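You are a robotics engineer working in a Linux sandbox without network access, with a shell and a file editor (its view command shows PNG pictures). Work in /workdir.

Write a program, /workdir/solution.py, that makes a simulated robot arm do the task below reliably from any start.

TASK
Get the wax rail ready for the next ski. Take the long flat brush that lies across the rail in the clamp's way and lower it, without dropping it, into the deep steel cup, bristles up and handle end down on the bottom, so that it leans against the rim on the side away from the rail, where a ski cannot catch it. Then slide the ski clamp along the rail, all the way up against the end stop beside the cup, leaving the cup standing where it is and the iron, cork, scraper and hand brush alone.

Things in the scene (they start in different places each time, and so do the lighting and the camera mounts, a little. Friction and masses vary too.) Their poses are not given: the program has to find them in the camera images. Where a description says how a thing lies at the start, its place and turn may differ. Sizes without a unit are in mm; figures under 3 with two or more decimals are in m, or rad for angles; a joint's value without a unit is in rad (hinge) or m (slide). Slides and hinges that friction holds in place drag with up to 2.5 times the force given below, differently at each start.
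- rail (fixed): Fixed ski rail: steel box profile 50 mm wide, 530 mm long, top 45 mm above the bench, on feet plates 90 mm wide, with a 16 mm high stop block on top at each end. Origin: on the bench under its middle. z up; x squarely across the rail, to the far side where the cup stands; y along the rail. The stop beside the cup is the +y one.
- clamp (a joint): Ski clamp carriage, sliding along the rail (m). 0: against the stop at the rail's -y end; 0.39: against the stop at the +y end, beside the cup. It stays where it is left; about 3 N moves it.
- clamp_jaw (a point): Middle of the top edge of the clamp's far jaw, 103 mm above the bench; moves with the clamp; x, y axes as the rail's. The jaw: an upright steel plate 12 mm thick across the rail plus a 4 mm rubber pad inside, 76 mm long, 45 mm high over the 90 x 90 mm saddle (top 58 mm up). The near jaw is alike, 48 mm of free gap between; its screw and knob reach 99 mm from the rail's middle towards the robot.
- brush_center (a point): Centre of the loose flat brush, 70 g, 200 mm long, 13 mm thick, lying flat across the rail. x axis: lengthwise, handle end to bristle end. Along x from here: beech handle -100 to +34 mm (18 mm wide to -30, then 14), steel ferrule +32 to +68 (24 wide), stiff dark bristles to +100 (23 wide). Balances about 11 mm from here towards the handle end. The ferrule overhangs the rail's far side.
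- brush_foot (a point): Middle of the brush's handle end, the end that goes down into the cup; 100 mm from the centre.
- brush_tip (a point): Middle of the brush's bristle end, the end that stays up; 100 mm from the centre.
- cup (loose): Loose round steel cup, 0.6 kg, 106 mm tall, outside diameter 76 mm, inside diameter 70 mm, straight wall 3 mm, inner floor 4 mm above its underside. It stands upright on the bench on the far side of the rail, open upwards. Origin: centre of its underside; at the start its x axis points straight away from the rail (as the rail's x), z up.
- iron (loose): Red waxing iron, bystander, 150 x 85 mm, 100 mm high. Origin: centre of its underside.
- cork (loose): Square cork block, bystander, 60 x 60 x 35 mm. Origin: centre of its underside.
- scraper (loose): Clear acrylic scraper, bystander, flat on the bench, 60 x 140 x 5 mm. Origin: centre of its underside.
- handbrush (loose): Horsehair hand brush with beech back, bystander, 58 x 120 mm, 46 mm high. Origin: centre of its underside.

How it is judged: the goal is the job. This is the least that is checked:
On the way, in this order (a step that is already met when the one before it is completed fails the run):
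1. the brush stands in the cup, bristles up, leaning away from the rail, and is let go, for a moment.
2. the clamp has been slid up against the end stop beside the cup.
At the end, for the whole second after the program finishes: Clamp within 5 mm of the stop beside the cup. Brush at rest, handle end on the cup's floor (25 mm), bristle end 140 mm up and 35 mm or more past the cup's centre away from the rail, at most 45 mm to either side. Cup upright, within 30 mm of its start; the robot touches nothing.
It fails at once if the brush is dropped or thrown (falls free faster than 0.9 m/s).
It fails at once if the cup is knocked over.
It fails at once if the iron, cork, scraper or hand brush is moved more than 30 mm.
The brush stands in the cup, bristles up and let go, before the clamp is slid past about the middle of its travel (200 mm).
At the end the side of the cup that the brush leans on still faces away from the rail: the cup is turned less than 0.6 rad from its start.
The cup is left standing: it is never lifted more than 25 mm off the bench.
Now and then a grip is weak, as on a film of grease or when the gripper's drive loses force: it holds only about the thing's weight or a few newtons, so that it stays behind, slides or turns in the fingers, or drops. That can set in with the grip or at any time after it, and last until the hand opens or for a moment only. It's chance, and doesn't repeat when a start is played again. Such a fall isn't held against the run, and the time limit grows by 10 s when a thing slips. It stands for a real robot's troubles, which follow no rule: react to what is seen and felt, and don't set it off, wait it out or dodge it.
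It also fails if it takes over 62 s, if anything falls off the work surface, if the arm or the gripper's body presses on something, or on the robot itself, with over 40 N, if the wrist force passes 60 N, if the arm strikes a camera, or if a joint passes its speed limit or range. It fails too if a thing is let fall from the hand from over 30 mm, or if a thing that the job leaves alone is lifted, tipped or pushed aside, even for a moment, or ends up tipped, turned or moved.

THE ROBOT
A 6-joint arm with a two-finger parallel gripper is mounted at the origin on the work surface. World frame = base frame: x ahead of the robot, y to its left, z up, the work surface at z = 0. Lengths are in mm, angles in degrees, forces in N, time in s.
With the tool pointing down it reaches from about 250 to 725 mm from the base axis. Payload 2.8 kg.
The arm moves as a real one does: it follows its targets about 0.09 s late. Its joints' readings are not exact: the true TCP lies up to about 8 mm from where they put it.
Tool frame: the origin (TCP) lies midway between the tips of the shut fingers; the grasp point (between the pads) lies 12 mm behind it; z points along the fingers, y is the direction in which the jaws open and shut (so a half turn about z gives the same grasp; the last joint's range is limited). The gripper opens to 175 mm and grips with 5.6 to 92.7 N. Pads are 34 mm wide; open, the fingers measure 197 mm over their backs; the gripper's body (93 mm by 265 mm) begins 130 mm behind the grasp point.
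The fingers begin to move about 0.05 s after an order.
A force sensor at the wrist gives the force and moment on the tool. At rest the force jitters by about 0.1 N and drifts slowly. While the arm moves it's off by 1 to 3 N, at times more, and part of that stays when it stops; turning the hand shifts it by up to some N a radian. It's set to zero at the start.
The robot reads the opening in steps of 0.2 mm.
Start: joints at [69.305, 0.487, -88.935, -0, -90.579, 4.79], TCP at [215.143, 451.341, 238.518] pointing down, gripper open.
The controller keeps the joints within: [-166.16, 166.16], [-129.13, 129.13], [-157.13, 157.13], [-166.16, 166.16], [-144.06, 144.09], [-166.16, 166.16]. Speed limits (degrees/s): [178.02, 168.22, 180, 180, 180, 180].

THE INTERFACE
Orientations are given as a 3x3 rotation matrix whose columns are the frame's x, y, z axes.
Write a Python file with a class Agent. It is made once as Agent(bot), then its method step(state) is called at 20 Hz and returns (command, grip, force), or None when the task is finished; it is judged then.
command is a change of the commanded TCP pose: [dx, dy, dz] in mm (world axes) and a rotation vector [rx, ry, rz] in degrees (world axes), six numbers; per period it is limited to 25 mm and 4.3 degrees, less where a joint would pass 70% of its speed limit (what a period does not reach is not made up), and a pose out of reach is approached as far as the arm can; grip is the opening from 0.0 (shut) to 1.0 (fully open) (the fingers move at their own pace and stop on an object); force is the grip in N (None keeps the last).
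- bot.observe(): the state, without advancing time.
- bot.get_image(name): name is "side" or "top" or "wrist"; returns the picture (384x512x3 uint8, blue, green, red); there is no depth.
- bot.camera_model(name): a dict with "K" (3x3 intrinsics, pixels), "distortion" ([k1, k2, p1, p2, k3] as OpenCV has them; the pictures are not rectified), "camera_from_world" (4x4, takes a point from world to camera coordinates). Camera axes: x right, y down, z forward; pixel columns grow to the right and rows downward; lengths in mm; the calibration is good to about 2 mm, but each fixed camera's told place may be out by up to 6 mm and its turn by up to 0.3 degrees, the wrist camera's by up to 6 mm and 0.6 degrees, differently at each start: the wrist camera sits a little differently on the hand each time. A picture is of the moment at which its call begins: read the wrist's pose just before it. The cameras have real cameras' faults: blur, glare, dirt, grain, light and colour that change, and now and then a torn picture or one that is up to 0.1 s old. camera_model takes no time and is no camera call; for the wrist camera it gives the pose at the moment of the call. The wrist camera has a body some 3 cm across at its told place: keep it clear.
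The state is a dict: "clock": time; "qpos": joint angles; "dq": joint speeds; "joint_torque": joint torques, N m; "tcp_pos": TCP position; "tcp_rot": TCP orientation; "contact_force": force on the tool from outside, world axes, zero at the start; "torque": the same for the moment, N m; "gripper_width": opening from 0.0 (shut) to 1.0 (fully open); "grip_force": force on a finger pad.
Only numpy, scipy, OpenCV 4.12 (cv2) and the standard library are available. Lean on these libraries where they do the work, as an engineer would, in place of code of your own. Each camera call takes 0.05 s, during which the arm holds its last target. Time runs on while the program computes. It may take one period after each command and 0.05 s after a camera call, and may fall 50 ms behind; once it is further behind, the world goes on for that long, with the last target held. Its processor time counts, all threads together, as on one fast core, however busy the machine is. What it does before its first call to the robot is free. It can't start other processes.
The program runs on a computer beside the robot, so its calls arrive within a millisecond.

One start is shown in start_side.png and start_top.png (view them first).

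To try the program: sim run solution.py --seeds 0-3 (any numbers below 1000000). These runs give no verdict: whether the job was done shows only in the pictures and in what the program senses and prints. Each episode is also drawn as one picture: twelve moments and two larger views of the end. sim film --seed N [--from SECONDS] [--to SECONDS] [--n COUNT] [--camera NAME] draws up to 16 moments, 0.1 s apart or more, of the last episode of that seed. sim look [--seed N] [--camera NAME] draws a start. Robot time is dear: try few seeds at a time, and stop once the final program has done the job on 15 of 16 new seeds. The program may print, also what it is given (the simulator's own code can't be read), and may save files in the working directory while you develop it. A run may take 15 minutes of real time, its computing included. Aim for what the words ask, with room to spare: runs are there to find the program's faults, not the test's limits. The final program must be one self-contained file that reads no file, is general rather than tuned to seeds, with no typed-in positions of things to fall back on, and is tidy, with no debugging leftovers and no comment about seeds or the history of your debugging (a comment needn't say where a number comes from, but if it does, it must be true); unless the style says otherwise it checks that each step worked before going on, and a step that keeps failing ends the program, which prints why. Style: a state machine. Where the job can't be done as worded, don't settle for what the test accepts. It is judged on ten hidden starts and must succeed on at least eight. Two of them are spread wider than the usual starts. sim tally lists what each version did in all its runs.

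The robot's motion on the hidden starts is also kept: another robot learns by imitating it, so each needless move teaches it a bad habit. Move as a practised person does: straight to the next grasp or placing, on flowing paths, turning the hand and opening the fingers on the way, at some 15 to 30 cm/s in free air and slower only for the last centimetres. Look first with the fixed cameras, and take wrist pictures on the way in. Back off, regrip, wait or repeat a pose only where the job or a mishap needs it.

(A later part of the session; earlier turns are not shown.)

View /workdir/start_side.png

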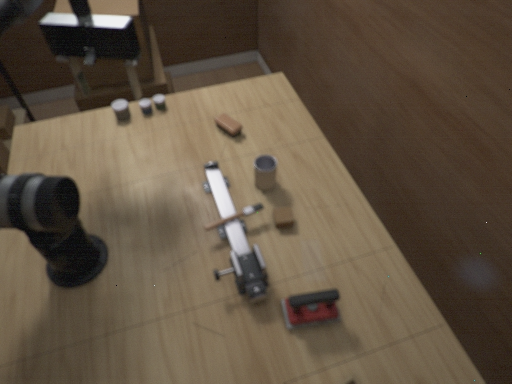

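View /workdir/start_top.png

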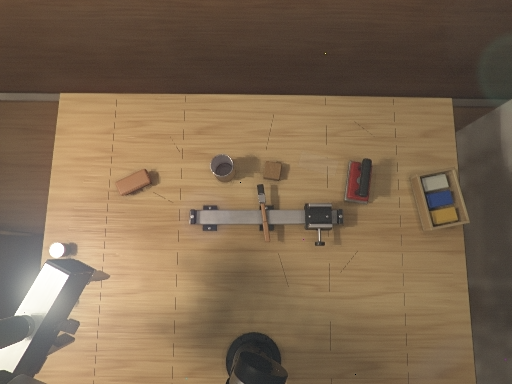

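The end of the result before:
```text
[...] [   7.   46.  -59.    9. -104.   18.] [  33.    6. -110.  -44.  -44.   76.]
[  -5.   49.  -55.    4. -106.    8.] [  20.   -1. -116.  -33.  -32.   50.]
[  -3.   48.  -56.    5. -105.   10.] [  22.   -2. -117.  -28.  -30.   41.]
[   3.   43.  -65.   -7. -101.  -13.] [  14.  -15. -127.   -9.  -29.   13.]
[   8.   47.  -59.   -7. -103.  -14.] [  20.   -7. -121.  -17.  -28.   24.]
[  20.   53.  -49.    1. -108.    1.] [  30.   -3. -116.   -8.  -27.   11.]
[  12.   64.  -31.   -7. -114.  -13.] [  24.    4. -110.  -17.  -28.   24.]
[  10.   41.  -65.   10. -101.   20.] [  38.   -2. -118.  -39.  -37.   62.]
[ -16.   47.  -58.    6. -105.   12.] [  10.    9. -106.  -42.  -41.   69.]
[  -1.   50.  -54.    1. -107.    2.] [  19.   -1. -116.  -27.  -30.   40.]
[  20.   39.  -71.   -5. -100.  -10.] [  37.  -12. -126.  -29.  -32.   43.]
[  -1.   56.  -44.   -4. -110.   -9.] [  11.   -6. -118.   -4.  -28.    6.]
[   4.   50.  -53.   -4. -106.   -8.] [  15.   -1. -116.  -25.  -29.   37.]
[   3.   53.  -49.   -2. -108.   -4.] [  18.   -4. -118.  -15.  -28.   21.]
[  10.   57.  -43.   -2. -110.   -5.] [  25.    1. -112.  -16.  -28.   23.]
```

```bash
cd /workdir; cat > src/c_agent.py <<'E'


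# ----------------------------------------------------------------- the job

GRIP_FORCE, APPROACH_OPENING = 45.0, 62.0
STANDING_PITCH, FOOT_BACK = 70.0, 18.0
PUSH_HEIGHT, PUSH_PITCH = 80.0, 15.0


class Estimate:
    """A pose kept as the median of its latest sightings."""

    def __init__(self, pose):
        self.sightings = [pose]

    def add(self, pose, score):
        if score > 0.15:
            self.sightings = self.sightings[-4:] + [pose]

    @property
    def pose(self):
        return np.median(self.sightings, axis=0)


class Agent:
    def __init__(self, bot):
        cv2.setNumThreads(1)
        self.bot = bot
        self.state = self.look
        self.now = bot.observe()
        self.target = hand_pose(self.now)
        self.glide = None
        self.opening, self.clock, self.entered, self.last_picture = FULL_OPENING, 0.0, 0.0, -1.0
        self.camera_offset = np.zeros(3)
        self.forces = []

    def step(self, state):
        self.now = state
        self.forces.append(state["contact_force"])
        self.state()
        if self.state is None:
            return None
        before, clock = self.target, self.bot.observe()["clock"]
        if self.glide:
            self.target = self.glide.advance(before, min(clock - self.clock, 2 * PERIOD))
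        self.clock = clock
        turn = Rotation.from_matrix(axes(self.target) @ axes(before).T).as_rotvec(degrees=True)
        return np.r_[(self.target - before)[:3], turn], self.opening / FULL_OPENING, GRIP_FORCE

    def enter(self, state, glide=None):
        self.state, self.glide, self.entered = state, glide, self.bot.observe()["clock"]

    def give_up(self, reason):
        print("Stopping:", reason)
        self.state = None

    def path(self, *legs):
        return Glide(*rounded(self.target, *legs))

    @property
    def width(self):
        return self.now["gripper_width"] * FULL_OPENING

    @property
    def waited(self):
        return self.now["clock"] - self.entered

    def picture_due(self, interval=0.25):
        return self.now["clock"] - self.last_picture >= interval - 0.01

    def view(self, name):
        self.now = self.bot.observe()
        model = self.bot.camera_model(name)
        view = View(self.bot.get_image(name), model)
        self.last_picture = self.now["clock"]
        if name == "wrist":
            pos, rot = self.now["tcp_pos"], self.now["tcp_rot"]
            view.T[:3, 3] += view.T[:3, :3] @ rot @ self.camera_offset
            view.channels[246:] = np.nan
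            for side in (1, -1):
                finger = [(x, side * (self.width / 2 + y), z) for x in (-19, 19)
                          for y, z in ((-1.5, 0), (8, 0), (-1.5, -130), (16, -130))]
                view.hide(pos + finger @ rot.T)
        return view

    def calibrate_wrist(self):
        model = self.bot.camera_model("wrist")
        view = View(self.bot.get_image("wrist"), model)
        view.T[:3, 3] += view.T[:3, :3] @ self.now["tcp_pos"]
        view.T[:3, :3] = view.T[:3, :3] @ self.now["tcp_rot"]
        pads, score = PADS.fit([view], np.zeros(5), [4, 4, 4, 0, 0], rounds=7)
        if score > 0.3:
            self.camera_offset = pads[:3]

    def refine(self, view, brush=False):
        self.rail.add(*RAIL.fit([view], self.rail.pose, [4, 4, 3, 0.6, 0], rounds=5))
        bench = self.rail.pose[2]
        self.cup.add(*CUP.fit([view], np.r_[self.cup.pose[:2], bench, 0, 0], [5, 5, 0, 0, 0], rounds=5, count=60))
        if brush:
            guess = self.brush.pose
            guess[2] = bench + RAIL_TOP + BRUSH_THICK / 2
            self.brush.add(*BRUSH.fit([view], guess, [5, 5, 0, 2, 0], rounds=5, count=80))

    def hand_on(self, brush):
        return np.concatenate([to_world(brush, self.hold), brush[..., 3:4], brush[..., 4:] - self.tilt], -1)

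    def look(self):
        found = survey(self.view("top"))
        self.calibrate_wrist()
        self.rail, self.cup, self.brush = (Estimate(found[name][0]) for name in ("rail", "cup", "brush"))
        self.clamp = found["clamp"][0]
        self.hold = np.array([FERRULE_X - 4, 0, -4])
        for self.tilt in (28, 24, 20, 15, 10):
            self.aim = self.hand_on(self.brush.pose)
            if comfortable([self.aim, raised(self.aim, 110)]).all():
                break
        self.opening = APPROACH_OPENING
        self.enter(self.reach, self.path((raised(self.aim, 135), FAST, 100), (raised(self.aim, 20), 200, 0), (self.aim, 90, 0)))

    def reach(self):
        if self.glide.done:
            self.opening = 0.0
            return self.enter(self.close)
        if 0.25 < self.glide.left < 2.0 and self.picture_due():
            self.refine(self.view("wrist"), brush=True)
            self.glide.shift = self.hand_on(self.brush.pose) - self.aim

    def close(self):
        if self.now["grip_force"] > 0.6 * GRIP_FORCE or self.waited > 1:
            self.start_carry()

    def foot_pose(self, out, height, pitch):
        cup = np.r_[self.cup.pose[:3], self.rail.pose[3], 0]
        return np.r_[to_world(cup, (out, 0, height)), cup[3], pitch]

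    def start_carry(self):
        self.hold = self.hold + (BRUSH_HALF, 0, 0)
        foot = self.target + (0, 0, 0, 0, self.tilt)
        foot[:3] -= axes(foot) @ self.hold
        self.aim = self.foot_pose(-FOOT_BACK, CUP_FLOOR + 2, STANDING_PITCH)
        feet, speeds = rounded(foot, (raised(foot, 115), 220, 90),
                               (self.foot_pose(-3, CUP_TOP + 55, STANDING_PITCH), FAST, 45),
                               (self.foot_pose(-FOOT_BACK, 20, STANDING_PITCH), 150, 0),
                               (raised(self.aim, -9), 22, 0))
        self.enter(self.carry, Glide(self.hand_on(feet), speeds))

    def carry(self):
        if self.width < 8:
            return self.give_up("lost")
        if self.glide.left > 1.1:
            self.contact_from = len(self.forces)
            if self.picture_due():
                self.view("wrist"); self.view("side")
        elif self.glide.done or self.felt(UP) > 3.5:
            self.view("wrist"); self.view("side"); self.view("top")
            self.opening = 55.0
            self.enter(self.release)

    def felt(self, direction):
        along = np.array(self.forces[-12:]) @ direction
        return along[-1] - np.median(along[:-2])

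    def release(self):
        if self.width > 40:
            rail = self.rail.pose
            self.aim = self.pusher(self.clamp - 14)
            back = self.target + along(self.target, 2, 90)
            self.enter(self.to_clamp, self.path((back, 200, 60), (raised(self.aim, 85), FAST, 70), (self.aim, 160, 8),
                                                (self.pusher(self.clamp + 6), 70, 0),
                                                (self.pusher(CLAMP_END - 12), 200, 0), (self.pusher(CLAMP_END + 14), 18, 0)))

    def pusher(self, place):
        rail = self.rail.pose
        return np.r_[to_world(rail, (JAW_X, place - JAW_HALF - 9, PUSH_HEIGHT)), rail[3], PUSH_PITCH]

    def to_clamp(self):
        if self.waited > 0.6:
            self.opening = 0.0
        if self.picture_due() and self.waited < 3:
            self.view("wrist"); self.view("side"); self.view("top")
        if self.glide.left < 1.3 and (self.glide.done or self.felt(-axes(self.rail.pose)[:, 1]) > 9):
            back = self.target + along(self.rail.pose, 1, -15)
            self.enter(self.leave, self.path((back, 120, 10), (raised(back, 50), 200, 0)))

    def leave(self):
        if self.glide.done:
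            self.view("wrist"); self.view("side"); self.view("top")
            self.state = None
E
cat > src/dev.py <<'E'


import pickle as _pk, os as _os, time as _tm
np.set_printoptions(precision=1, suppress=True, linewidth=200)
_Real = Agent
class _Bot:
    def __init__(s, bot, rec): s.b = bot; s.rec = rec
    def observe(s): return s.b.observe()
    def camera_model(s, n): return s.b.camera_model(n)
    def get_image(s, n):
        st = s.b.observe(); m = s.b.camera_model(n); im = s.b.get_image(n)
        s.rec['im'].append(dict(name=n, st=st, m=m, im=im, state=s.rec.get('cur')))
        return im
class Agent(_Real):
    def __init__(s, bot):
        s.rec = dict(im=[], log=[]); s._last = None; s._saved = False
        super().__init__(_Bot(bot, s.rec))
    def _save(s):
        k = len(_os.listdir('/workdir/runs'))
        if not s._saved:
            s._fn = '/workdir/runs/r%03d_%d.pkl' % (k, _os.getpid()); s._saved = True; print('log', s._fn)
        _pk.dump(s.rec, open(s._fn, 'wb'))
    def step(s, st):
        s.rec['cur'] = s.state.__name__
        t = _tm.process_time()
        if '_hook' in globals(): _hook(s, st)
        r = super().step(st)
        if '_post' in globals(): r = _post(s, st, r)
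        e = dict(st=st, state=s.rec['cur'], target=s.target.copy(), cpu=_tm.process_time() - t, cam=s.camera_offset, opening=s.opening)
        for n in ('rail', 'cup', 'brush'):
            if hasattr(getattr(s, n, None), 'sightings'): e[n] = getattr(s, n).pose; e[n + '_last'] = getattr(s, n).sightings[-1]
        for n in ('hold', 'tilt', 'clamp'): e[n] = np.copy(getattr(s, n, 0))
        s.rec['log'].append(e)
        nm = s.state.__name__ if s.state else 'END'
        if nm != s._last: print('%.2f %s tcp' % (st['clock'], nm), st['tcp_pos'], 'w %.1f' % (st['gripper_width'] * 175), 'gf %.0f' % st['grip_force'])
        s._last = nm
        if r is None: s._save()
        return r
E
cat > build.sh <<'E'
cd /workdir; cat src/head.py src/a_vision.py src/b_motion.py src/c_agent.py > solution.py; cat solution.py src/dev.py $1 > dev.py
E
touch src/head.py; mkdir -p runs; sh build.sh; sim run dev.py --seeds 0-1
```

```text
seed 0: ran (16.62 s, 0.23 s of it while the program computed)
  peaks (forces smoothed over 0.04 s; joint_speed as a share of its limit): {'wrist_N': 18.14, 'joint_speed': 0.34}
  printed:
    0.00 reach tcp [215.1 451.3 238.2] w 174.9 gf 0
    3.73 close tcp [532.1 -61.2  46. ] w 61.9 gf 0
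    3.98 carry tcp [532.2 -61.   43.8] w 23.8 gf 45
    8.32 release tcp [704.7  58.8 136.1] w 23.8 gf 45
    8.68 to_clamp tcp [704.4  58.2 133.6] w 49.2 gf 0
    14.53 leave tcp [525.   64.1  77.1] w 0.5 gf 8
    15.18 END tcp [521.9  53.3 124.6] w 0.5 gf 0
    log /workdir/runs/r000_5531.pkl
seed 1: ran (16.77 s, 0.27 s of it while the program computed)
  peaks (forces smoothed over 0.04 s; joint_speed as a share of its limit): {'wrist_N': 19.63, 'joint_speed': 0.32}
  printed:
    0.00 reach tcp [215.1 451.3 238.2] w 174.9 gf 0
    3.42 close tcp [529.2  77.8  47.9] w 61.9 gf 0
    3.67 carry tcp [529.1  78.   45.4] w 23.8 gf 42
    7.97 release tcp [685.2 174.2 137.9] w 23.8 gf 45
    8.32 to_clamp tcp [685.  174.2 135.6] w 49.2 gf 0
    14.67 leave tcp [529.3 186.9  77.1] w 0.5 gf 8
    15.32 END tcp [527.2 177.8 126.1] w 0.5 gf 0
    log /workdir/runs/r001_5530.pkl
seed 0 drawn, picture: /workdir/pics/film_19_0.png
seed 1 drawn, picture: /workdir/pics/film_19_1.png
2 run
```

View /workdir/pics/film_19_0.png

```bash
cd /workdir; cat > show.py <<'E'
import pickle,sys,glob,numpy as np
np.set_printoptions(precision=1,suppress=True,linewidth=220)
r=pickle.load(open(glob.glob('runs/r%03d_*'%int(sys.argv[1]))[0],'rb'));t0,t1=map(float,sys.argv[2:4]);p=None
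for e in r['log']:
    st=e['st']
    if p is not None and t0<=st['clock']<=t1:
        v=np.linalg.norm(st['tcp_pos']-p['tcp_pos'])/(st['clock']-p['clock'])
        print('%.2f %s'%(st['clock'],e['state']),st['tcp_pos'],e['target'][2:],'v%.0f'%v,st['contact_force'],(st['torque']*100),'w%.1f g%.0f c%.0f'%(st['gripper_width']*175,st['grip_force'],e['cpu']*1e3),*([e['rail_last'][:4],e['cup_last'][:2],e['brush_last'][:4]] if len(sys.argv)>4 and e['cpu']>.008 else []))
    p=st
E
python3 show.py 0 0 4 1 | grep '\] \[.*\] \[.*\] \[.*\] \[' | cut -c1-40,95-; python3 show.py 0 3.2 9; python3 show.py 0 11.3 15
```

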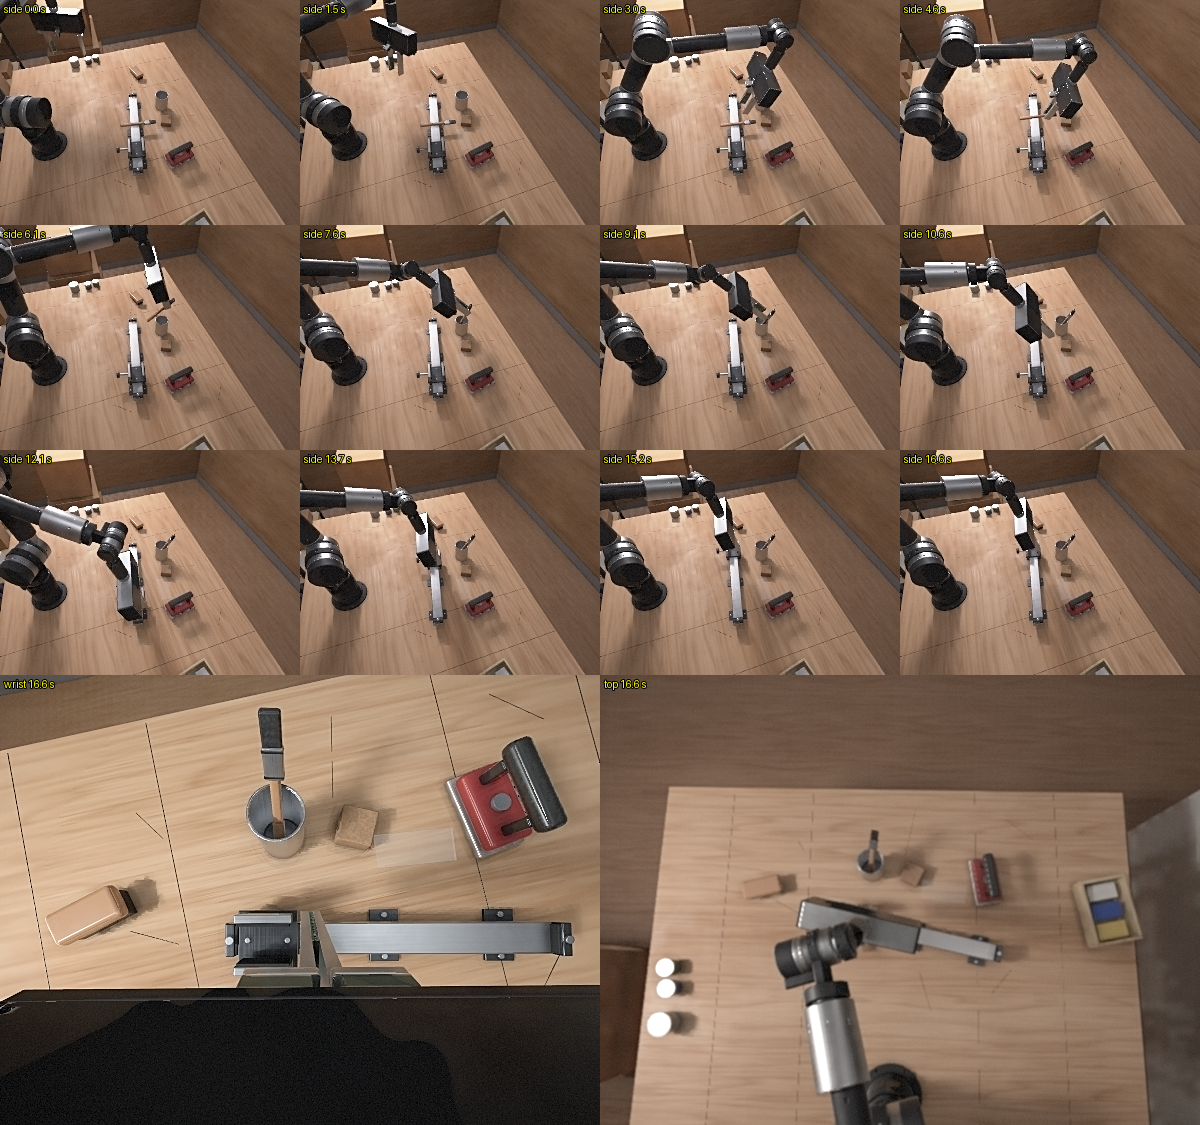

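```text
1.68 reach [361.4 219.5 214.5] [208.4  261.9 g0 c27 [469.6 -69.7  -3.7 -11.2] [670.8  65.8] [490.  -46.8  49.6 -11.9]
1.93 reach [392.5 170.  208.8] [202.   161.9 g0 c29 [466.7 -70.2  -3.4 -11.8] [669.2  62.7] [489.6 -54.6  48.1  -8. ]
2.17 reach [423.6 120.4 202.6] [195.8  161.9 g0 c52 [464.9 -72.3  -6.1 -11.7] [669.6  63.5] [488.9 -54.4  47.9  -8.1]
2.42 reach [454.3  70.6 196.6] [189.7   61.9 g0 c28 [462.6 -75.5  -7.4 -11.7] [668.8  63.1] [487.7 -54.7  47.8  -8.2]
2.67 reach [485.4  19.2 190.8] [179.3  -] w61.9 g0 c38 [474.7 -70.9  -3.8 -13.5] [668.8  63.1] [493.8 -71.9  47.7 -11.4]
2.92 reach [517.1 -31.5 175.8] [140.6  -] w61.9 g0 c46 [463.  -71.6  -5.5 -11.6] [671.1  64.6] [486.4 -53.1  46.   -9.7]
3.17 reach [533.2 -61.8 127.1] [ 84.5  -] w61.9 g0 c32 [462.8 -71.8  -4.5 -11.6] [669.1  66.7] [485.  -52.3  46.   -9.6]
3.42 reach [533.6 -62.4  77.1] [ 51.8  -] w61.9 g0 c44 [464.4 -71.   -4.2 -11.2] [669.   66.1] [486.  -52.8  47.   -9.7]
3.98 close [532.2 -61.   43.8] [ 45.   -w23.8 g45 c10 [464.4 -71.   -4.2 -11.2] [669.   66.1] [486.  -52.8  47.   -9.7]
3.27 reach [533.4 -63.2 107. ] [ 74.9  -9.1 -28. ] v201 [ 3.9 -5.9 -0.8] [-33.6 -91.6   3.9] w61.9 g0 c1
3.33 reach [534.3 -62.6  97.9] [ 67.   -9.2 -28. ] v185 [ 6.5 -7.  -1.9] [ -29.4 -106.5   -0.5] w61.9 g0 c1
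3.38 reach [534.4 -62.4  86.9] [ 61.3  -9.3 -28. ] v219 [ 3.9 -6.6 -4.6] [ -33.  -116.2    0.1] w61.9 g0 c1
3.42 reach [533.6 -62.4  77.1] [ 51.8  -9.5 -28. ] v197 [ 3.1 -5.9 -4. ] [ -37.1 -113.3    1.9] w61.9 g0 c44
3.52 reach [532.7 -62.3  64.4] [ 47.5  -9.5 -28. ] v127 [ 4.3 -5.6 -3.6] [ -36.1 -100.9    2.1] w61.9 g0 c3
3.58 reach [533.3 -62.   59.4] [ 45.1  -9.6 -28. ] v102 [ 5.  -6.3 -2.7] [ -35.3 -107.9    2.4] w61.9 g0 c1
3.62 reach [533.4 -61.7  53.7] [ 43.2  -9.6 -28. ] v114 [ 4.  -6.4 -5.5] [ -37.5 -115.8    1.5] w61.9 g0 c0
3.67 reach [532.7 -61.3  49.2] [ 43.2  -9.6 -28. ] v92 [ 3.3 -6.1 -4.3] [ -35.  -111.7    1.1] w61.9 g0 c3
3.73 reach [532.1 -61.2  46. ] [ 43.2  -9.6 -28. ] v64 [ 3.4 -5.8 -4.5] [ -37.4 -112.7    0.3] w61.9 g0 c2
3.77 close [531.8 -61.   44.4] [ 43.2  -9.6 -28. ] v33 [ 4.2 -6.  -4. ] [ -36.2 -111.     2.2] w61.9 g0 c2
3.83 close [531.9 -61.   43.9] [ 43.2  -9.6 -28. ] v9 [ 4.4 -5.9 -3.6] [ -36.9 -110.3    1.5] w56.6 g0 c0
3.88 close [532.  -61.   43.8] [ 43.2  -9.6 -28. ] v3 [ 4.3 -5.9 -3.3] [ -37.2 -107.6    2.3] w46.4 g0 c1
3.92 close [532.1 -61.   43.8] [ 43.2  -9.6 -28. ] v1 [ 4.2 -5.8 -3.3] [ -35.5 -107.1    2.4] w34.7 g0 c2
3.98 close [532.2 -61.   43.8] [ 45.   -9.6 -28. ] v2 [ 4.  -5.5 -3.8] [ -55.5 -109.9   65.3] w23.8 g45 c10
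4.03 carry [532.2 -61.   43.8] [ 52.2  -9.6 -28. ] v1 [ 4.1 -5.7 -3.2] [ -35.8 -109.8    1.8] w23.8 g45 c47
4.17 carry [532.2 -61.   43.8] [ 59.2  -9.6 -28. ] v0 [ 5.2 -6.  -4.1] [ -39.5 -130.7    1.6] w23.8 g45 c3
4.22 carry [531.2 -60.8  45.5] [ 68.2  -9.6 -28. ] v40 [ 4.8 -6.5 -6.3] [ -40.3 -139.    -0.1] w23.8 g45 c1
4.28 carry [530.2 -60.7  50.8] [ 78.9  -9.6 -27.9] v107 [ 4.3 -6.  -5.8] [ -40.1 -131.6    2.3] w23.8 g45 c1
4.33 carry [530.1 -60.7  58.9] [100.7  -9.6 -27.4] v164 [ 3.  -5.6 -5.9] [ -41.  -129.4    2.3] w23.8 g45 c39
4.47 carry [533.8 -61.1  80.9] [111.3  -9.6 -27. ] v148 [ 6.1 -5.4 -8.1] [ -47.7 -156.2    2.4] w23.8 g45 c2
4.53 carry [532.9 -60.8  88.6] [121.7  -9.6 -26.3] v157 [ 4.2 -4.3 -8.6] [ -40.1 -130.4    2.4] w23.8 g45 c1
4.58 carry [533.7 -60.9 100.6] [131.7  -9.7 -25.5] v240 [ 3.6 -5.5 -5.8] [ -41.7 -114.8    2.3] w23.8 g45 c1
4.62 carry [536.7 -60.9 113.1] [150.2  -9.7 -23.5] v257 [ 5.7 -7.5 -3.4] [ -44.4 -113.7    5. ] w23.8 g45 c52
4.78 carry [543.8 -58.8 135.6] [158.6  -9.8 -22.2] v157 [ 3.7 -7.4 -5.7] [ -48.5 -116.1    6.3] w23.8 g45 c2
4.83 carry [545.7 -57.4 140.2] [166.4  -9.8 -20.9] v105 [ 4.6 -6.6 -9.1] [ -48.5 -125.     3. ] w23.8 g45 c1
4.88 carry [549.3 -55.3 149.2] [173.6  -9.8 -19.4] v198 [ 4.9 -7.4 -5. ] [ -40.4 -115.6    0.9] w23.8 g45 c2
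4.92 carry [553.7 -52.8 159.4] [186.   -9.9 -16.1] v229 [ 4.7 -5.5 -1.3] [-35.2 -90.7   1.6] w23.8 g45 c46
5.08 carry [565.4 -47.6 177.5] [191.2 -10.  -14.4] v147 [ 3.1 -7.4 -4.9] [-42.4 -68.6   2.8] w23.8 g45 c1
5.12 carry [571.3 -46.4 179.6] [196.  -10.  -12.5] v127 [ 3.2 -7.7 -7.3] [ -53.5 -103.7    3.5] w23.8 g45 c2
5.17 carry [578.1 -43.8 184.6] [200.8 -10.1 -10.5] v178 [ 4.8 -9.2 -5.1] [-38.4 -87.1  -0.3] w23.8 g45 c2
5.22 carry [584.6 -40.6 191.2] [210.1 -10.2  -6.5] v196 [ 6.8 -7.9 -1.8] [-31.1 -70.7  -4. ] w23.8 g45 c34
5.38 carry [596.3 -34.4 204.7] [215.5 -10.3  -4.2] v126 [ 2.5 -6.4 -0.3] [-35.7 -19.9  -0.1] w23.8 g45 c1
5.42 carry [603.2 -33.4 204.9] [220.9 -10.4  -1.8] v141 [ 6.  -7.9 -5.4] [-53.7 -69.2  -2.5] w23.8 g45 c2
5.47 carry [610.7 -30.  208. ] [226.2 -10.4   0.6] v174 [ 5.9 -6.8 -3.6] [-33.5 -56.9  -4.8] w23.8 g45 c1
5.53 carry [617.4 -25.8 214. ] [234.8 -10.5   4.6] v199 [ 4.8 -6.5 -0.1] [-24.  -32.5  -6.2] w23.8 g45 c41
5.67 carry [629.2 -17.  229.9] [239.9 -10.6   7. ] v145 [ 3.5 -6.6  2.1] [-25.   21.1  -8.7] w23.8 g45 c2
5.72 carry [636.6 -16.2 230.7] [244.9 -10.7   9.5] v149 [  9.1 -10.1  -0.5] [-48.4 -35.5  -9.9] w23.8 g45 c1
5.78 carry [643.4 -12.8 233.1] [249.8 -10.8  12. ] v159 [ 6.8 -8.4 -2. ] [-25.9 -12.1  -9.8] w23.8 g45 c2
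5.83 carry [648.9  -8.2 238.1] [257.2 -10.9  16. ] v175 [ 5.8 -7.5 -0.2] [-13.9  13.2  -9.6] w23.8 g45 c53
5.97 carry [658.5   1.9 252.6] [261.8 -10.9  18.6] v134 [ 3.1 -7.1  3.3] [-11.   63.4  -9.8] w23.8 g45 c1
6.03 carry [666.1   2.4 254.3] [266.2 -11.   21.2] v155 [ 8.1 -8.2  2.3] [-39.5   5.2 -18.9] w23.8 g45 c1
6.08 carry [672.3   5.9 256.4] [270.4 -11.1  23.9] v149 [ 6.8 -5.7  0.2] [-16.1  31.  -14.2] w23.8 g45 c2
6.12 carry [676.9  10.8 260.1] [276.3 -11.2  27.9] v154 [ 4.5 -5.6  0.7] [ -3.9  58.7 -13.3] w23.8 g45 c40
6.28 carry [684.2  22.4 271.8] [280.  -11.3  30.6] v120 [ 0.6 -6.3  2.8] [  4.9 106.4 -13.9] w23.8 g45 c1
6.33 carry [691.8  22.6 274.9] [283.3 -11.4  33.3] v164 [  6.4 -10.1   5.8] [-29.5  38.5 -26.7] w23.8 g45 c1
6.38 carry [697.7  26.2 276.9] [285.6 -11.4  35.6] v142 [ 7.1 -7.5  1.8] [ -4.7  66.4 -19.5] w23.8 g45 c1
6.42 carry [701.3  31.4 279.1] [282.6 -11.5  39.2] v135 [ 3.  -6.2  0.8] [ 10.1  99.2 -17.1] w23.8 g45 c41
6.58 carry [706.3  43.4 285.3] [277.2 -11.6  40.5] v96 [ 0.1 -6.6  4.2] [ 16.6 141.  -17.7] w23.8 g45 c1
6.62 carry [713.4  43.8 287.7] [268.7 -11.6  41.4] v150 [ 7.7 -8.5  9.6] [-17.2  32.  -29.3] w23.8 g45 c1
6.67 carry [716.1  47.4 283.2] [258.  -11.6  41.9] v126 [ 6.  -5.8  6.2] [ 18.2  88.1 -10.2] w23.8 g45 c1
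6.72 carry [715.5  50.9 274.8] [240.6 -11.6  42. ] v183 [ 4.4 -5.3  4.8] [ 24.9 123.6 -10.8] w23.8 g45 c43
6.88 carry [713.1  54.4 254.8] [233.2 -11.6  42. ] v136 [ 2.6 -6.3  5.2] [ 13.5 140.5 -21. ] w23.8 g45 c1
6.92 carry [715.9  55.  252.9] [225.7 -11.6  42. ] v69 [ 5.1 -5.3  9.5] [ 13.9  68.  -10.5] w23.8 g45 c1
6.97 carry [715.6  55.3 245.2] [218.3 -11.6  42. ] v154 [ 4.9 -5.7  5.5] [ 19.1 111.9 -12.9] w23.8 g45 c1
7.03 carry [713.8  54.9 235.6] [203.3 -11.6  42. ] v197 [ 3.8 -7.   3. ] [ 17.9 137.4 -19.3] w23.8 g45 c36
7.17 carry [711.   54.7 218.6] [195.9 -11.6  42. ] v115 [ 2.7 -6.2  5.4] [ 10.  128.4 -25.4] w23.8 g45 c1
7.22 carry [712.8  55.8 215.7] [188.4 -11.6  42. ] v72 [ 6.  -5.2  7.8] [ 15.4  77.5 -11.3] w23.8 g45 c1
7.28 carry [712.1  56.4 207.5] [181.  -11.6  42. ] v164 [ 4.5 -6.1  3.9] [ 20.2 113.1 -13. ] w23.8 g45 c4
7.33 carry [710.3  56.3 197.7] [166.  -11.6  42. ] v199 [ 4.9 -5.6  2.8] [ 18.6 137.9 -20.2] w23.8 g45 c42
7.47 carry [707.1  56.  180.6] [158.8 -11.6  42. ] v117 [ 2.9 -6.5  4.5] [  8.  132.6 -26.9] w23.8 g45 c1
7.53 carry [708.9  57.1 177.9] [153.2 -11.6  42. ] v67 [ 6.1 -4.8  7.8] [ 15.7  76.2 -11.6] w23.8 g45 c1
7.58 carry [708.4  57.7 170.2] [149.7 -11.6  42. ] v156 [ 5.7 -4.9  3. ] [ 20.7 113.7 -11.6] w23.8 g45 c1
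7.62 carry [706.3  57.5 161. ] [147.4 -11.6  42. ] v188 [ 3.2 -5.8  0.6] [ 19.7 142.1 -17.9] w23.8 g45 c2
7.67 carry [704.7  57.3 153.9] [146.3 -11.6  42. ] v146 [ 2.4 -6.   1.1] [ 18.8 148.7 -19.2] w23.8 g45 c1
7.72 carry [704.1  57.5 149.6] [145.2 -11.6  42. ] v87 [ 3.3 -5.3  1.1] [ 19.9 142.8 -18.5] w23.8 g45 c3
7.78 carry [704.2  57.8 147.6] [144.1 -11.6  42. ] v41 [ 4.2 -5.6  2.5] [ 19.9 133.5 -16.9] w23.8 g45 c2
7.83 carry [704.5  58.1 146.8] [143.  -11.6  42. ] v18 [ 4.4 -5.6  3.2] [ 18.7 126.6 -16.6] w23.8 g45 c2
7.88 carry [704.9  58.4 146.3] [141.9 -11.6  42. ] v13 [ 4.6 -5.4  4.2] [ 17.4 121.4 -16.5] w23.8 g45 c2
7.92 carry [705.   58.6 145.6] [140.8 -11.6  42. ] v16 [ 4.4 -5.2  4.4] [ 17.8 122.9 -16.3] w23.8 g45 c3
7.97 carry [704.9  58.7 144.5] [139.7 -11.6  42. ] v22 [ 3.9 -6.1  3.8] [ 16.5 123.2 -17.5] w23.8 g45 c4
8.03 carry [704.7  58.7 143.1] [138.6 -11.6  42. ] v27 [ 4.2 -5.8  3.3] [ 17.  124.3 -17.8] w23.8 g45 c1
8.07 carry [704.5  58.8 141.7] [137.5 -11.6  42. ] v29 [ 4.4 -5.2  3.6] [ 19.  125.6 -16.3] w23.8 g45 c1
8.12 carry [704.4  58.9 140.3] [136.4 -11.6  42. ] v28 [ 3.9 -5.7  4. ] [ 17.9 123.6 -16.6] w23.8 g45 c3
8.18 carry [704.3  59.  139. ] [135.3 -11.6  42. ] v26 [ 3.8 -5.3  3.7] [ 19.7 126.7 -16. ] w23.8 g45 c1
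8.22 carry [704.2  58.9 137.7] [134.2 -11.6  42. ] v26 [ 3.9 -5.6  4.2] [ 18.3 125.  -15.9] w23.8 g45 c1
8.28 carry [704.2  58.8 136.6] [133.1 -11.6  42. ] v23 [ 4.  -6.1  4.5] [ 15.1 105.  -16.9] w23.8 g45 c1
8.32 carry [704.7  58.8 136.1] [133.1 -11.6  42. ] v14 [ 3.7 -7.  10.6] [ -8.3  51.6 -21.9] w23.8 g45 c59
8.53 release [705.6  58.7 135.7] [133.1 -11.6  42. ] v5 [ 2.3 -5.3 13.7] [ 17.3  44.7 -12.2] w23.8 g45 c1
8.57 release [705.3  58.6 135.1] [133.1 -11.6  42. ] v14 [ 4.5 -5.4  5.5] [ 19.8 100.5 -10.5] w29.3 g0 c1
8.62 release [704.8  58.4 134.2] [133.1 -11.6  42. ] v22 [ 4.1 -6.7  4.3] [ 15.9 113.5 -17.2] w39.5 g0 c1
8.68 release [704.4  58.2 133.6] [134.5 -11.6  42. ] v14 [ 4.  -6.3  4.2] [ 16.1 115.3 -17.7] w49.2 g0 c7
8.72 to_clamp [704.3  58.1 133.4] [139.8 -11.6  42. ] v5 [ 4.3 -6.1  4.9] [ 15.3 110.8 -17.4] w52.9 g0 c44
8.93 to_clamp [702.8  57.1 133.1] [145.  -11.6  42. ] v9 [ 5.4 -5.3  4.1] [ 23.8 103.5  -7.6] w55.0 g0 c1
8.97 to_clamp [700.2  56.1 134.2] [151.7 -11.6  42. ] v60 [ 5.5 -7.8  3.5] [ 12.8 113.3 -20.9] w55.0 g0 c2
11.38 to_clamp [ 494.1 -199.6  167.8] [163.8 -11.6  18.2] v136 [ 7.  -1.9  1.7] [44.  32.8  3.6] w0.5 g0 c1
11.43 to_clamp [ 489.8 -204.4  167.5] [159.8 -11.6  17.4] v129 [ 5.8 -2.5 -0.8] [56.  45.7  7.4] w0.5 g0 c1
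11.47 to_clamp [ 484.  -216.7  166.9] [153.8 -11.6  16.6] v271 [ 5.7 -5.7  0.1] [  3.   43.5 -10. ] w0.5 g0 c1
11.53 to_clamp [ 478.2 -230.2  164.4] [136.6 -11.6  15.4] v299 [ 4.7 -7.7  2. ] [-14.5  39.3 -16.2] w0.5 g0 c58
11.72 to_clamp [ 465.1 -251.3  151.9] [125.6 -11.6  15.1] v139 [ 7.6 -3.6  6.3] [23.7  5.5 -2.6] w0.5 g0 c0
11.78 to_clamp [ 463.1 -255.2  147.6] [114.8 -11.6  15. ] v123 [ 5.  -4.4  6.2] [22.2 29.  -3.7] w0.5 g0 c1
11.82 to_clamp [ 460.8 -262.8  138.8] [105.8 -11.6  15. ] v237 [ 3.  -9.1  4.5] [-27.2  31.4 -17.5] w0.5 g0 c2
11.88 to_clamp [ 458.5 -268.2  127.3] [ 97.8 -11.6  15. ] v258 [  4.  -10.5   1.2] [-34.6  35.5 -20.2] w0.5 g0 c1
11.93 to_clamp [ 456.5 -269.9  115.5] [ 89.9 -11.6  15. ] v242 [ 6.5 -9.2  0.9] [-19.5  42.9 -17.5] w0.5 g0 c2
11.97 to_clamp [ 455.3 -269.8  105.4] [ 83.  -11.6  15. ] v204 [ 5.5 -7.5 -0.1] [-10.1  44.6 -13.6] w0.5 g0 c3
12.03 to_clamp [ 455.1 -269.6   97. ] [ 78.3 -11.6  15. ] v168 [ 5.4 -7.1  0.1] [ -6.3  39.1 -12.9] w0.5 g0 c4
12.07 to_clamp [ 455.1 -269.6   89.9] [ 76.  -11.6  15. ] v143 [ 6.1 -5.7  0.3] [ -3.5  34.8 -12.2] w0.5 g0 c3
12.12 to_clamp [ 454.9 -269.5   83.8] [ 75.5 -11.6  15. ] v121 [ 5.9 -8.1  0.2] [-20.4  40.6 -15.7] w0.5 g0 c1
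12.18 to_clamp [ 455.  -267.6   79.3] [ 75.5 -11.6  15. ] v98 [ 5.2 -7.9 -0.8] [-21.1  46.2 -17.2] w0.5 g0 c1
12.22 to_clamp [ 455.5 -263.7   76.3] [ 75.5 -11.6  15. ] v100 [ 5.1 -6.6  0.8] [ -5.5  41.1 -13. ] w0.5 g0 c3
12.28 to_clamp [ 456.1 -259.6   74.8] [ 75.5 -11.6  15. ] v89 [ 4.6 -4.7  0.3] [ -0.5  41.7 -11.2] w0.5 g0 c3
12.32 to_clamp [ 456.7 -257.    74.7] [ 75.5 -11.6  15. ] v53 [  2.4 -13.8  -3. ] [-205.7  151.7  -72.2] w0.5 g4 c0
12.38 to_clamp [ 457.4 -253.8   74.9] [ 75.5 -11.6  15. ] v65 [  3.5 -13.8  -5.9] [-194.   120.4  -68.6] w0.5 g4 c1
12.43 to_clamp [ 458.3 -249.8   74.9] [ 75.5 -11.6  15. ] v82 [  3.5 -14.1  -6. ] [-208.4  115.5  -73.5] w0.5 g4 c3
12.47 to_clamp [ 459.4 -244.7   74.9] [ 75.5 -11.6  15. ] v104 [  3.6 -15.2  -4.9] [-224.6  107.1  -77.9] w0.5 g4 c1
12.53 to_clamp [ 460.9 -237.9   74.9] [ 75.5 -11.6  15. ] v139 [  4.6 -14.6  -6. ] [-235.    93.5  -79.9] w0.5 g4 c1
12.57 to_clamp [ 462.8 -229.3   74.9] [ 75.5 -11.6  15. ] v176 [  5.8 -14.1  -5.9] [-228.5   77.1  -78. ] w0.5 g4 c3
12.62 to_clamp [ 464.9 -219.6   75.1] [ 75.5 -11.6  15. ] v198 [  5.6 -14.8  -5.4] [-221.4   68.5  -77.8] w0.5 g4 c1
12.68 to_clamp [ 467.1 -209.6   75.2] [ 75.5 -11.6  15. ] v205 [  5.6 -15.4  -5.8] [-216.4   61.4  -74. ] w0.5 g4 c1
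12.72 to_clamp [ 469.3 -199.5   75.4] [ 75.5 -11.6  15. ] v205 [  6.5 -15.2  -4.6] [-217.5   55.6  -75.8] w0.5 g4 c1
12.78 to_clamp [ 471.5 -189.6   75.5] [ 75.5 -11.6  15. ] v203 [  7.1 -14.3  -6.3] [-218.5   44.3  -77. ] w0.5 g4 c1
12.82 to_clamp [ 473.6 -179.8   75.6] [ 75.5 -11.6  15. ] v202 [  7.  -15.1  -5.1] [-223.    35.1  -77.6] w0.5 g4 c0
12.88 to_clamp [ 475.8 -170.    75.7] [ 75.5 -11.6  15. ] v201 [  7.  -14.8  -4.7] [-226.4   23.4  -77.9] w0.5 g4 c3
12.93 to_clamp [ 477.9 -160.2   75.8] [ 75.5 -11.6  15. ] v200 [  8.4 -16.3  -5.1] [-228.7   12.1  -77. ] w0.5 g4 c2
12.97 to_clamp [ 480.  -150.4   75.9] [ 75.5 -11.6  15. ] v200 [  9.6 -16.2  -3.2] [-230.     1.2  -78.9] w0.5 g4 c2
13.03 to_clamp [ 482.2 -140.6   76. ] [ 75.5 -11.6  15. ] v200 [  9.3 -17.   -4.2] [-231.7   -6.7  -78.6] w0.5 g4 c1
13.07 to_clamp [ 484.3 -130.9   76.1] [ 75.5 -11.6  15. ] v200 [ 10.3 -14.8  -3.5] [-232.2  -17.5  -79.3] w0.5 g4 c1
13.12 to_clamp [ 486.4 -121.1   76.2] [ 75.5 -11.6  15. ] v200 [  8.7 -15.4  -1.9] [-235.4  -24.8  -80.4] w0.5 g4 c2
13.18 to_clamp [ 488.5 -111.3   76.3] [ 75.5 -11.6  15. ] v200 [  9.6 -15.2  -2.1] [-236.   -34.8  -81.5] w0.5 g4 c0
13.22 to_clamp [ 490.6 -101.5   76.4] [ 75.5 -11.6  15. ] v200 [  9.4 -15.8  -2.8] [-238.5  -44.7  -82.2] w0.5 g4 c1
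13.28 to_clamp [492.7 -91.7  76.5] [ 75.5 -11.6  15. ] v201 [  8.  -14.5  -5.7] [-235.   -10.7  -80.9] w0.5 g4 c3
13.32 to_clamp [494.7 -81.8  76.9] [ 75.5 -11.6  15. ] v202 [  8.2 -15.9  -5.2] [-223.8   42.1  -77.1] w0.5 g4 c3
13.38 to_clamp [496.7 -72.   77.2] [ 75.5 -11.6  15. ] v201 [  9.4 -13.9  -3.7] [-229.1  -30.3  -80.1] w0.5 g4 c3
13.43 to_clamp [498.6 -62.4  77.2] [ 75.5 -11.6  15. ] v196 [ 11.3 -14.4   3.3] [-248.8 -106.3  -84.4] w0.5 g4 c1
13.47 to_clamp [500.5 -52.7  77.3] [ 75.5 -11.6  15. ] v198 [  9.5 -15.    2. ] [-247.3  -99.7  -85.7] w0.5 g4 c1
13.53 to_clamp [502.6 -42.8  77.2] [ 75.5 -11.6  15. ] v201 [  9.8 -14.4   0.3] [-243.5  -97.9  -84.5] w0.5 g4 c1
13.57 to_clamp [504.7 -33.   77.3] [ 75.5 -11.6  15. ] v201 [ 10.8 -15.9   0.2] [-249.4  -98.5  -86.2] w0.5 g4 c1
13.62 to_clamp [506.9 -23.2  77.3] [ 75.5 -11.6  15. ] v201 [  9.6 -15.7  -0.4] [-249.2  -99.5  -87.2] w0.5 g4 c1
13.68 to_clamp [509.1 -13.3  77.3] [ 75.5 -11.6  15. ] v202 [ 11.5 -15.4   1.5] [-245.9  -98.   -86.6] w0.5 g4 c1
13.72 to_clamp [511.3  -3.5  77.3] [ 75.5 -11.6  15. ] v202 [  9.6 -15.    0.4] [-245.7  -98.8  -86.8] w0.5 g4 c1
13.78 to_clamp [513.6   6.4  77.3] [ 75.5 -11.6  15. ] v203 [ 10.6 -16.4   2. ] [-247.2  -96.4  -86.1] w0.5 g4 c1
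13.82 to_clamp [515.8  16.3  77.4] [ 75.5 -11.6  15. ] v203 [ 10.3 -16.3  -0.3] [-246.7 -107.8  -83.9] w0.5 g4 c1
13.88 to_clamp [517.8  26.   77.4] [ 75.5 -11.6  15. ] v200 [  9.5 -14.9   1. ] [-241.1  -99.4  -83. ] w0.5 g4 c0
13.93 to_clamp [519.7  35.6  77.4] [ 75.5 -11.6  15. ] v194 [  9.6 -15.8   2.4] [-227.   -98.2  -79.9] w0.5 g4 c0
13.97 to_clamp [521.3  44.2  77.3] [ 75.5 -11.6  15. ] v175 [  8.4 -13.2   6.1] [-208.8  -94.1  -74.8] w0.5 g4 c3
14.03 to_clamp [522.6  51.1  77.2] [ 75.5 -11.6  15. ] v141 [  8.5 -13.    3.9] [-191.7  -89.1  -69.8] w0.5 g3 c4
14.07 to_clamp [523.4  55.9  77.1] [ 75.5 -11.6  15. ] v98 [  9.6 -11.7   5.4] [-186.   -85.5  -69.4] w0.5 g3 c4
14.12 to_clamp [523.9  58.8  77. ] [ 75.5 -11.6  15. ] v58 [  9.3 -12.4   4.4] [-190.8  -85.3  -70.8] w0.5 g3 c0
14.18 to_clamp [524.1  60.3  77. ] [ 75.5 -11.6  15. ] v30 [  9.3 -13.    3.9] [-198.8  -85.5  -74.2] w0.5 g3 c3
14.22 to_clamp [524.3  61.1  77. ] [ 75.5 -11.6  15. ] v16 [  9.8 -13.8   2.8] [-208.5  -86.3  -73.7] w0.5 g3 c3
14.28 to_clamp [524.4  61.6  77. ] [ 75.5 -11.6  15. ] v11 [  9.7 -14.6   2.4] [-213.4  -84.2  -76.8] w0.5 g3 c2
14.32 to_clamp [524.5  62.2  77. ] [ 75.5 -11.6  15. ] v13 [  9.7 -14.3   2.1] [-215.6  -82.3  -75.6] w0.5 g3 c2
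14.38 to_clamp [524.7  63.   77. ] [ 75.5 -11.6  15. ] v15 [  9.8 -14.9   2.3] [-214.7  -82.3  -76. ] w0.5 g3 c2
14.43 to_clamp [524.9  63.8  77. ] [ 75.5 -11.6  15. ] v17 [  9.7 -14.6   1.8] [-215.   -83.6  -77.3] w0.5 g3 c1
14.47 to_clamp [524.9  64.1  77. ] [ 75.5 -11.6  15. ] v7 [  9.8 -19.2   2.5] [-331.7  -83.7 -113.3] w0.5 g6 c1
14.53 to_clamp [525.   64.1  77.1] [ 75.5 -11.6  15. ] v1 [  9.1 -22.9   4.3] [-427.7  -84.6 -144.9] w0.5 g8 c3
14.57 leave [525.   64.1  77.1] [ 75.5 -11.6  15. ] v0 [  8.6 -24.9   5.5] [-478.3  -81.7 -160.9] w0.5 g9 c2
14.62 leave [524.9  64.1  77.1] [ 76.1 -11.6  15. ] v1 [  8.3 -23.8   6. ] [-449.   -78.4 -152.2] w0.5 g8 c1
14.68 leave [525.   63.9  77.1] [ 78.6 -11.6  15. ] v3 [  7.4 -10.1   4. ] [-113.4  -34.2  -45.8] w0.5 g2 c1
14.72 leave [524.3  63.4  76.9] [ 83.7 -11.6  15. ] v18 [ 5.1 -5.   1.1] [13.2 38.5 -7.3] w0.5 g0 c0
14.78 leave [523.3  60.5  77.7] [ 90.2 -11.6  15. ] v63 [ 6.1 -5.9  1.3] [ -1.2  35.1 -11.8] w0.5 g0 c2
14.82 leave [521.6  56.8  80.2] [ 98.5 -11.6  15. ] v97 [ 4.8 -6.5  1.7] [-13.4  28.9 -13. ] w0.5 g0 c1
14.88 leave [519.6  53.9  84.3] [107.7 -11.6  15. ] v106 [ 4.6 -8.5 -1.9] [-20.9  47.9 -17.7] w0.5 g0 c1
14.93 leave [518.9  52.7  91. ] [115.1 -11.6  15. ] v138 [ 4.6 -8.1 -1.1] [-14.3  46.4 -13.3] w0.5 g0 c2
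14.97 leave [519.5  52.6  99.8] [120.5 -11.6  15. ] v176 [ 4.2 -5.7  1.2] [ -9.9  37.  -13.2] w0.5 g0 c1
```

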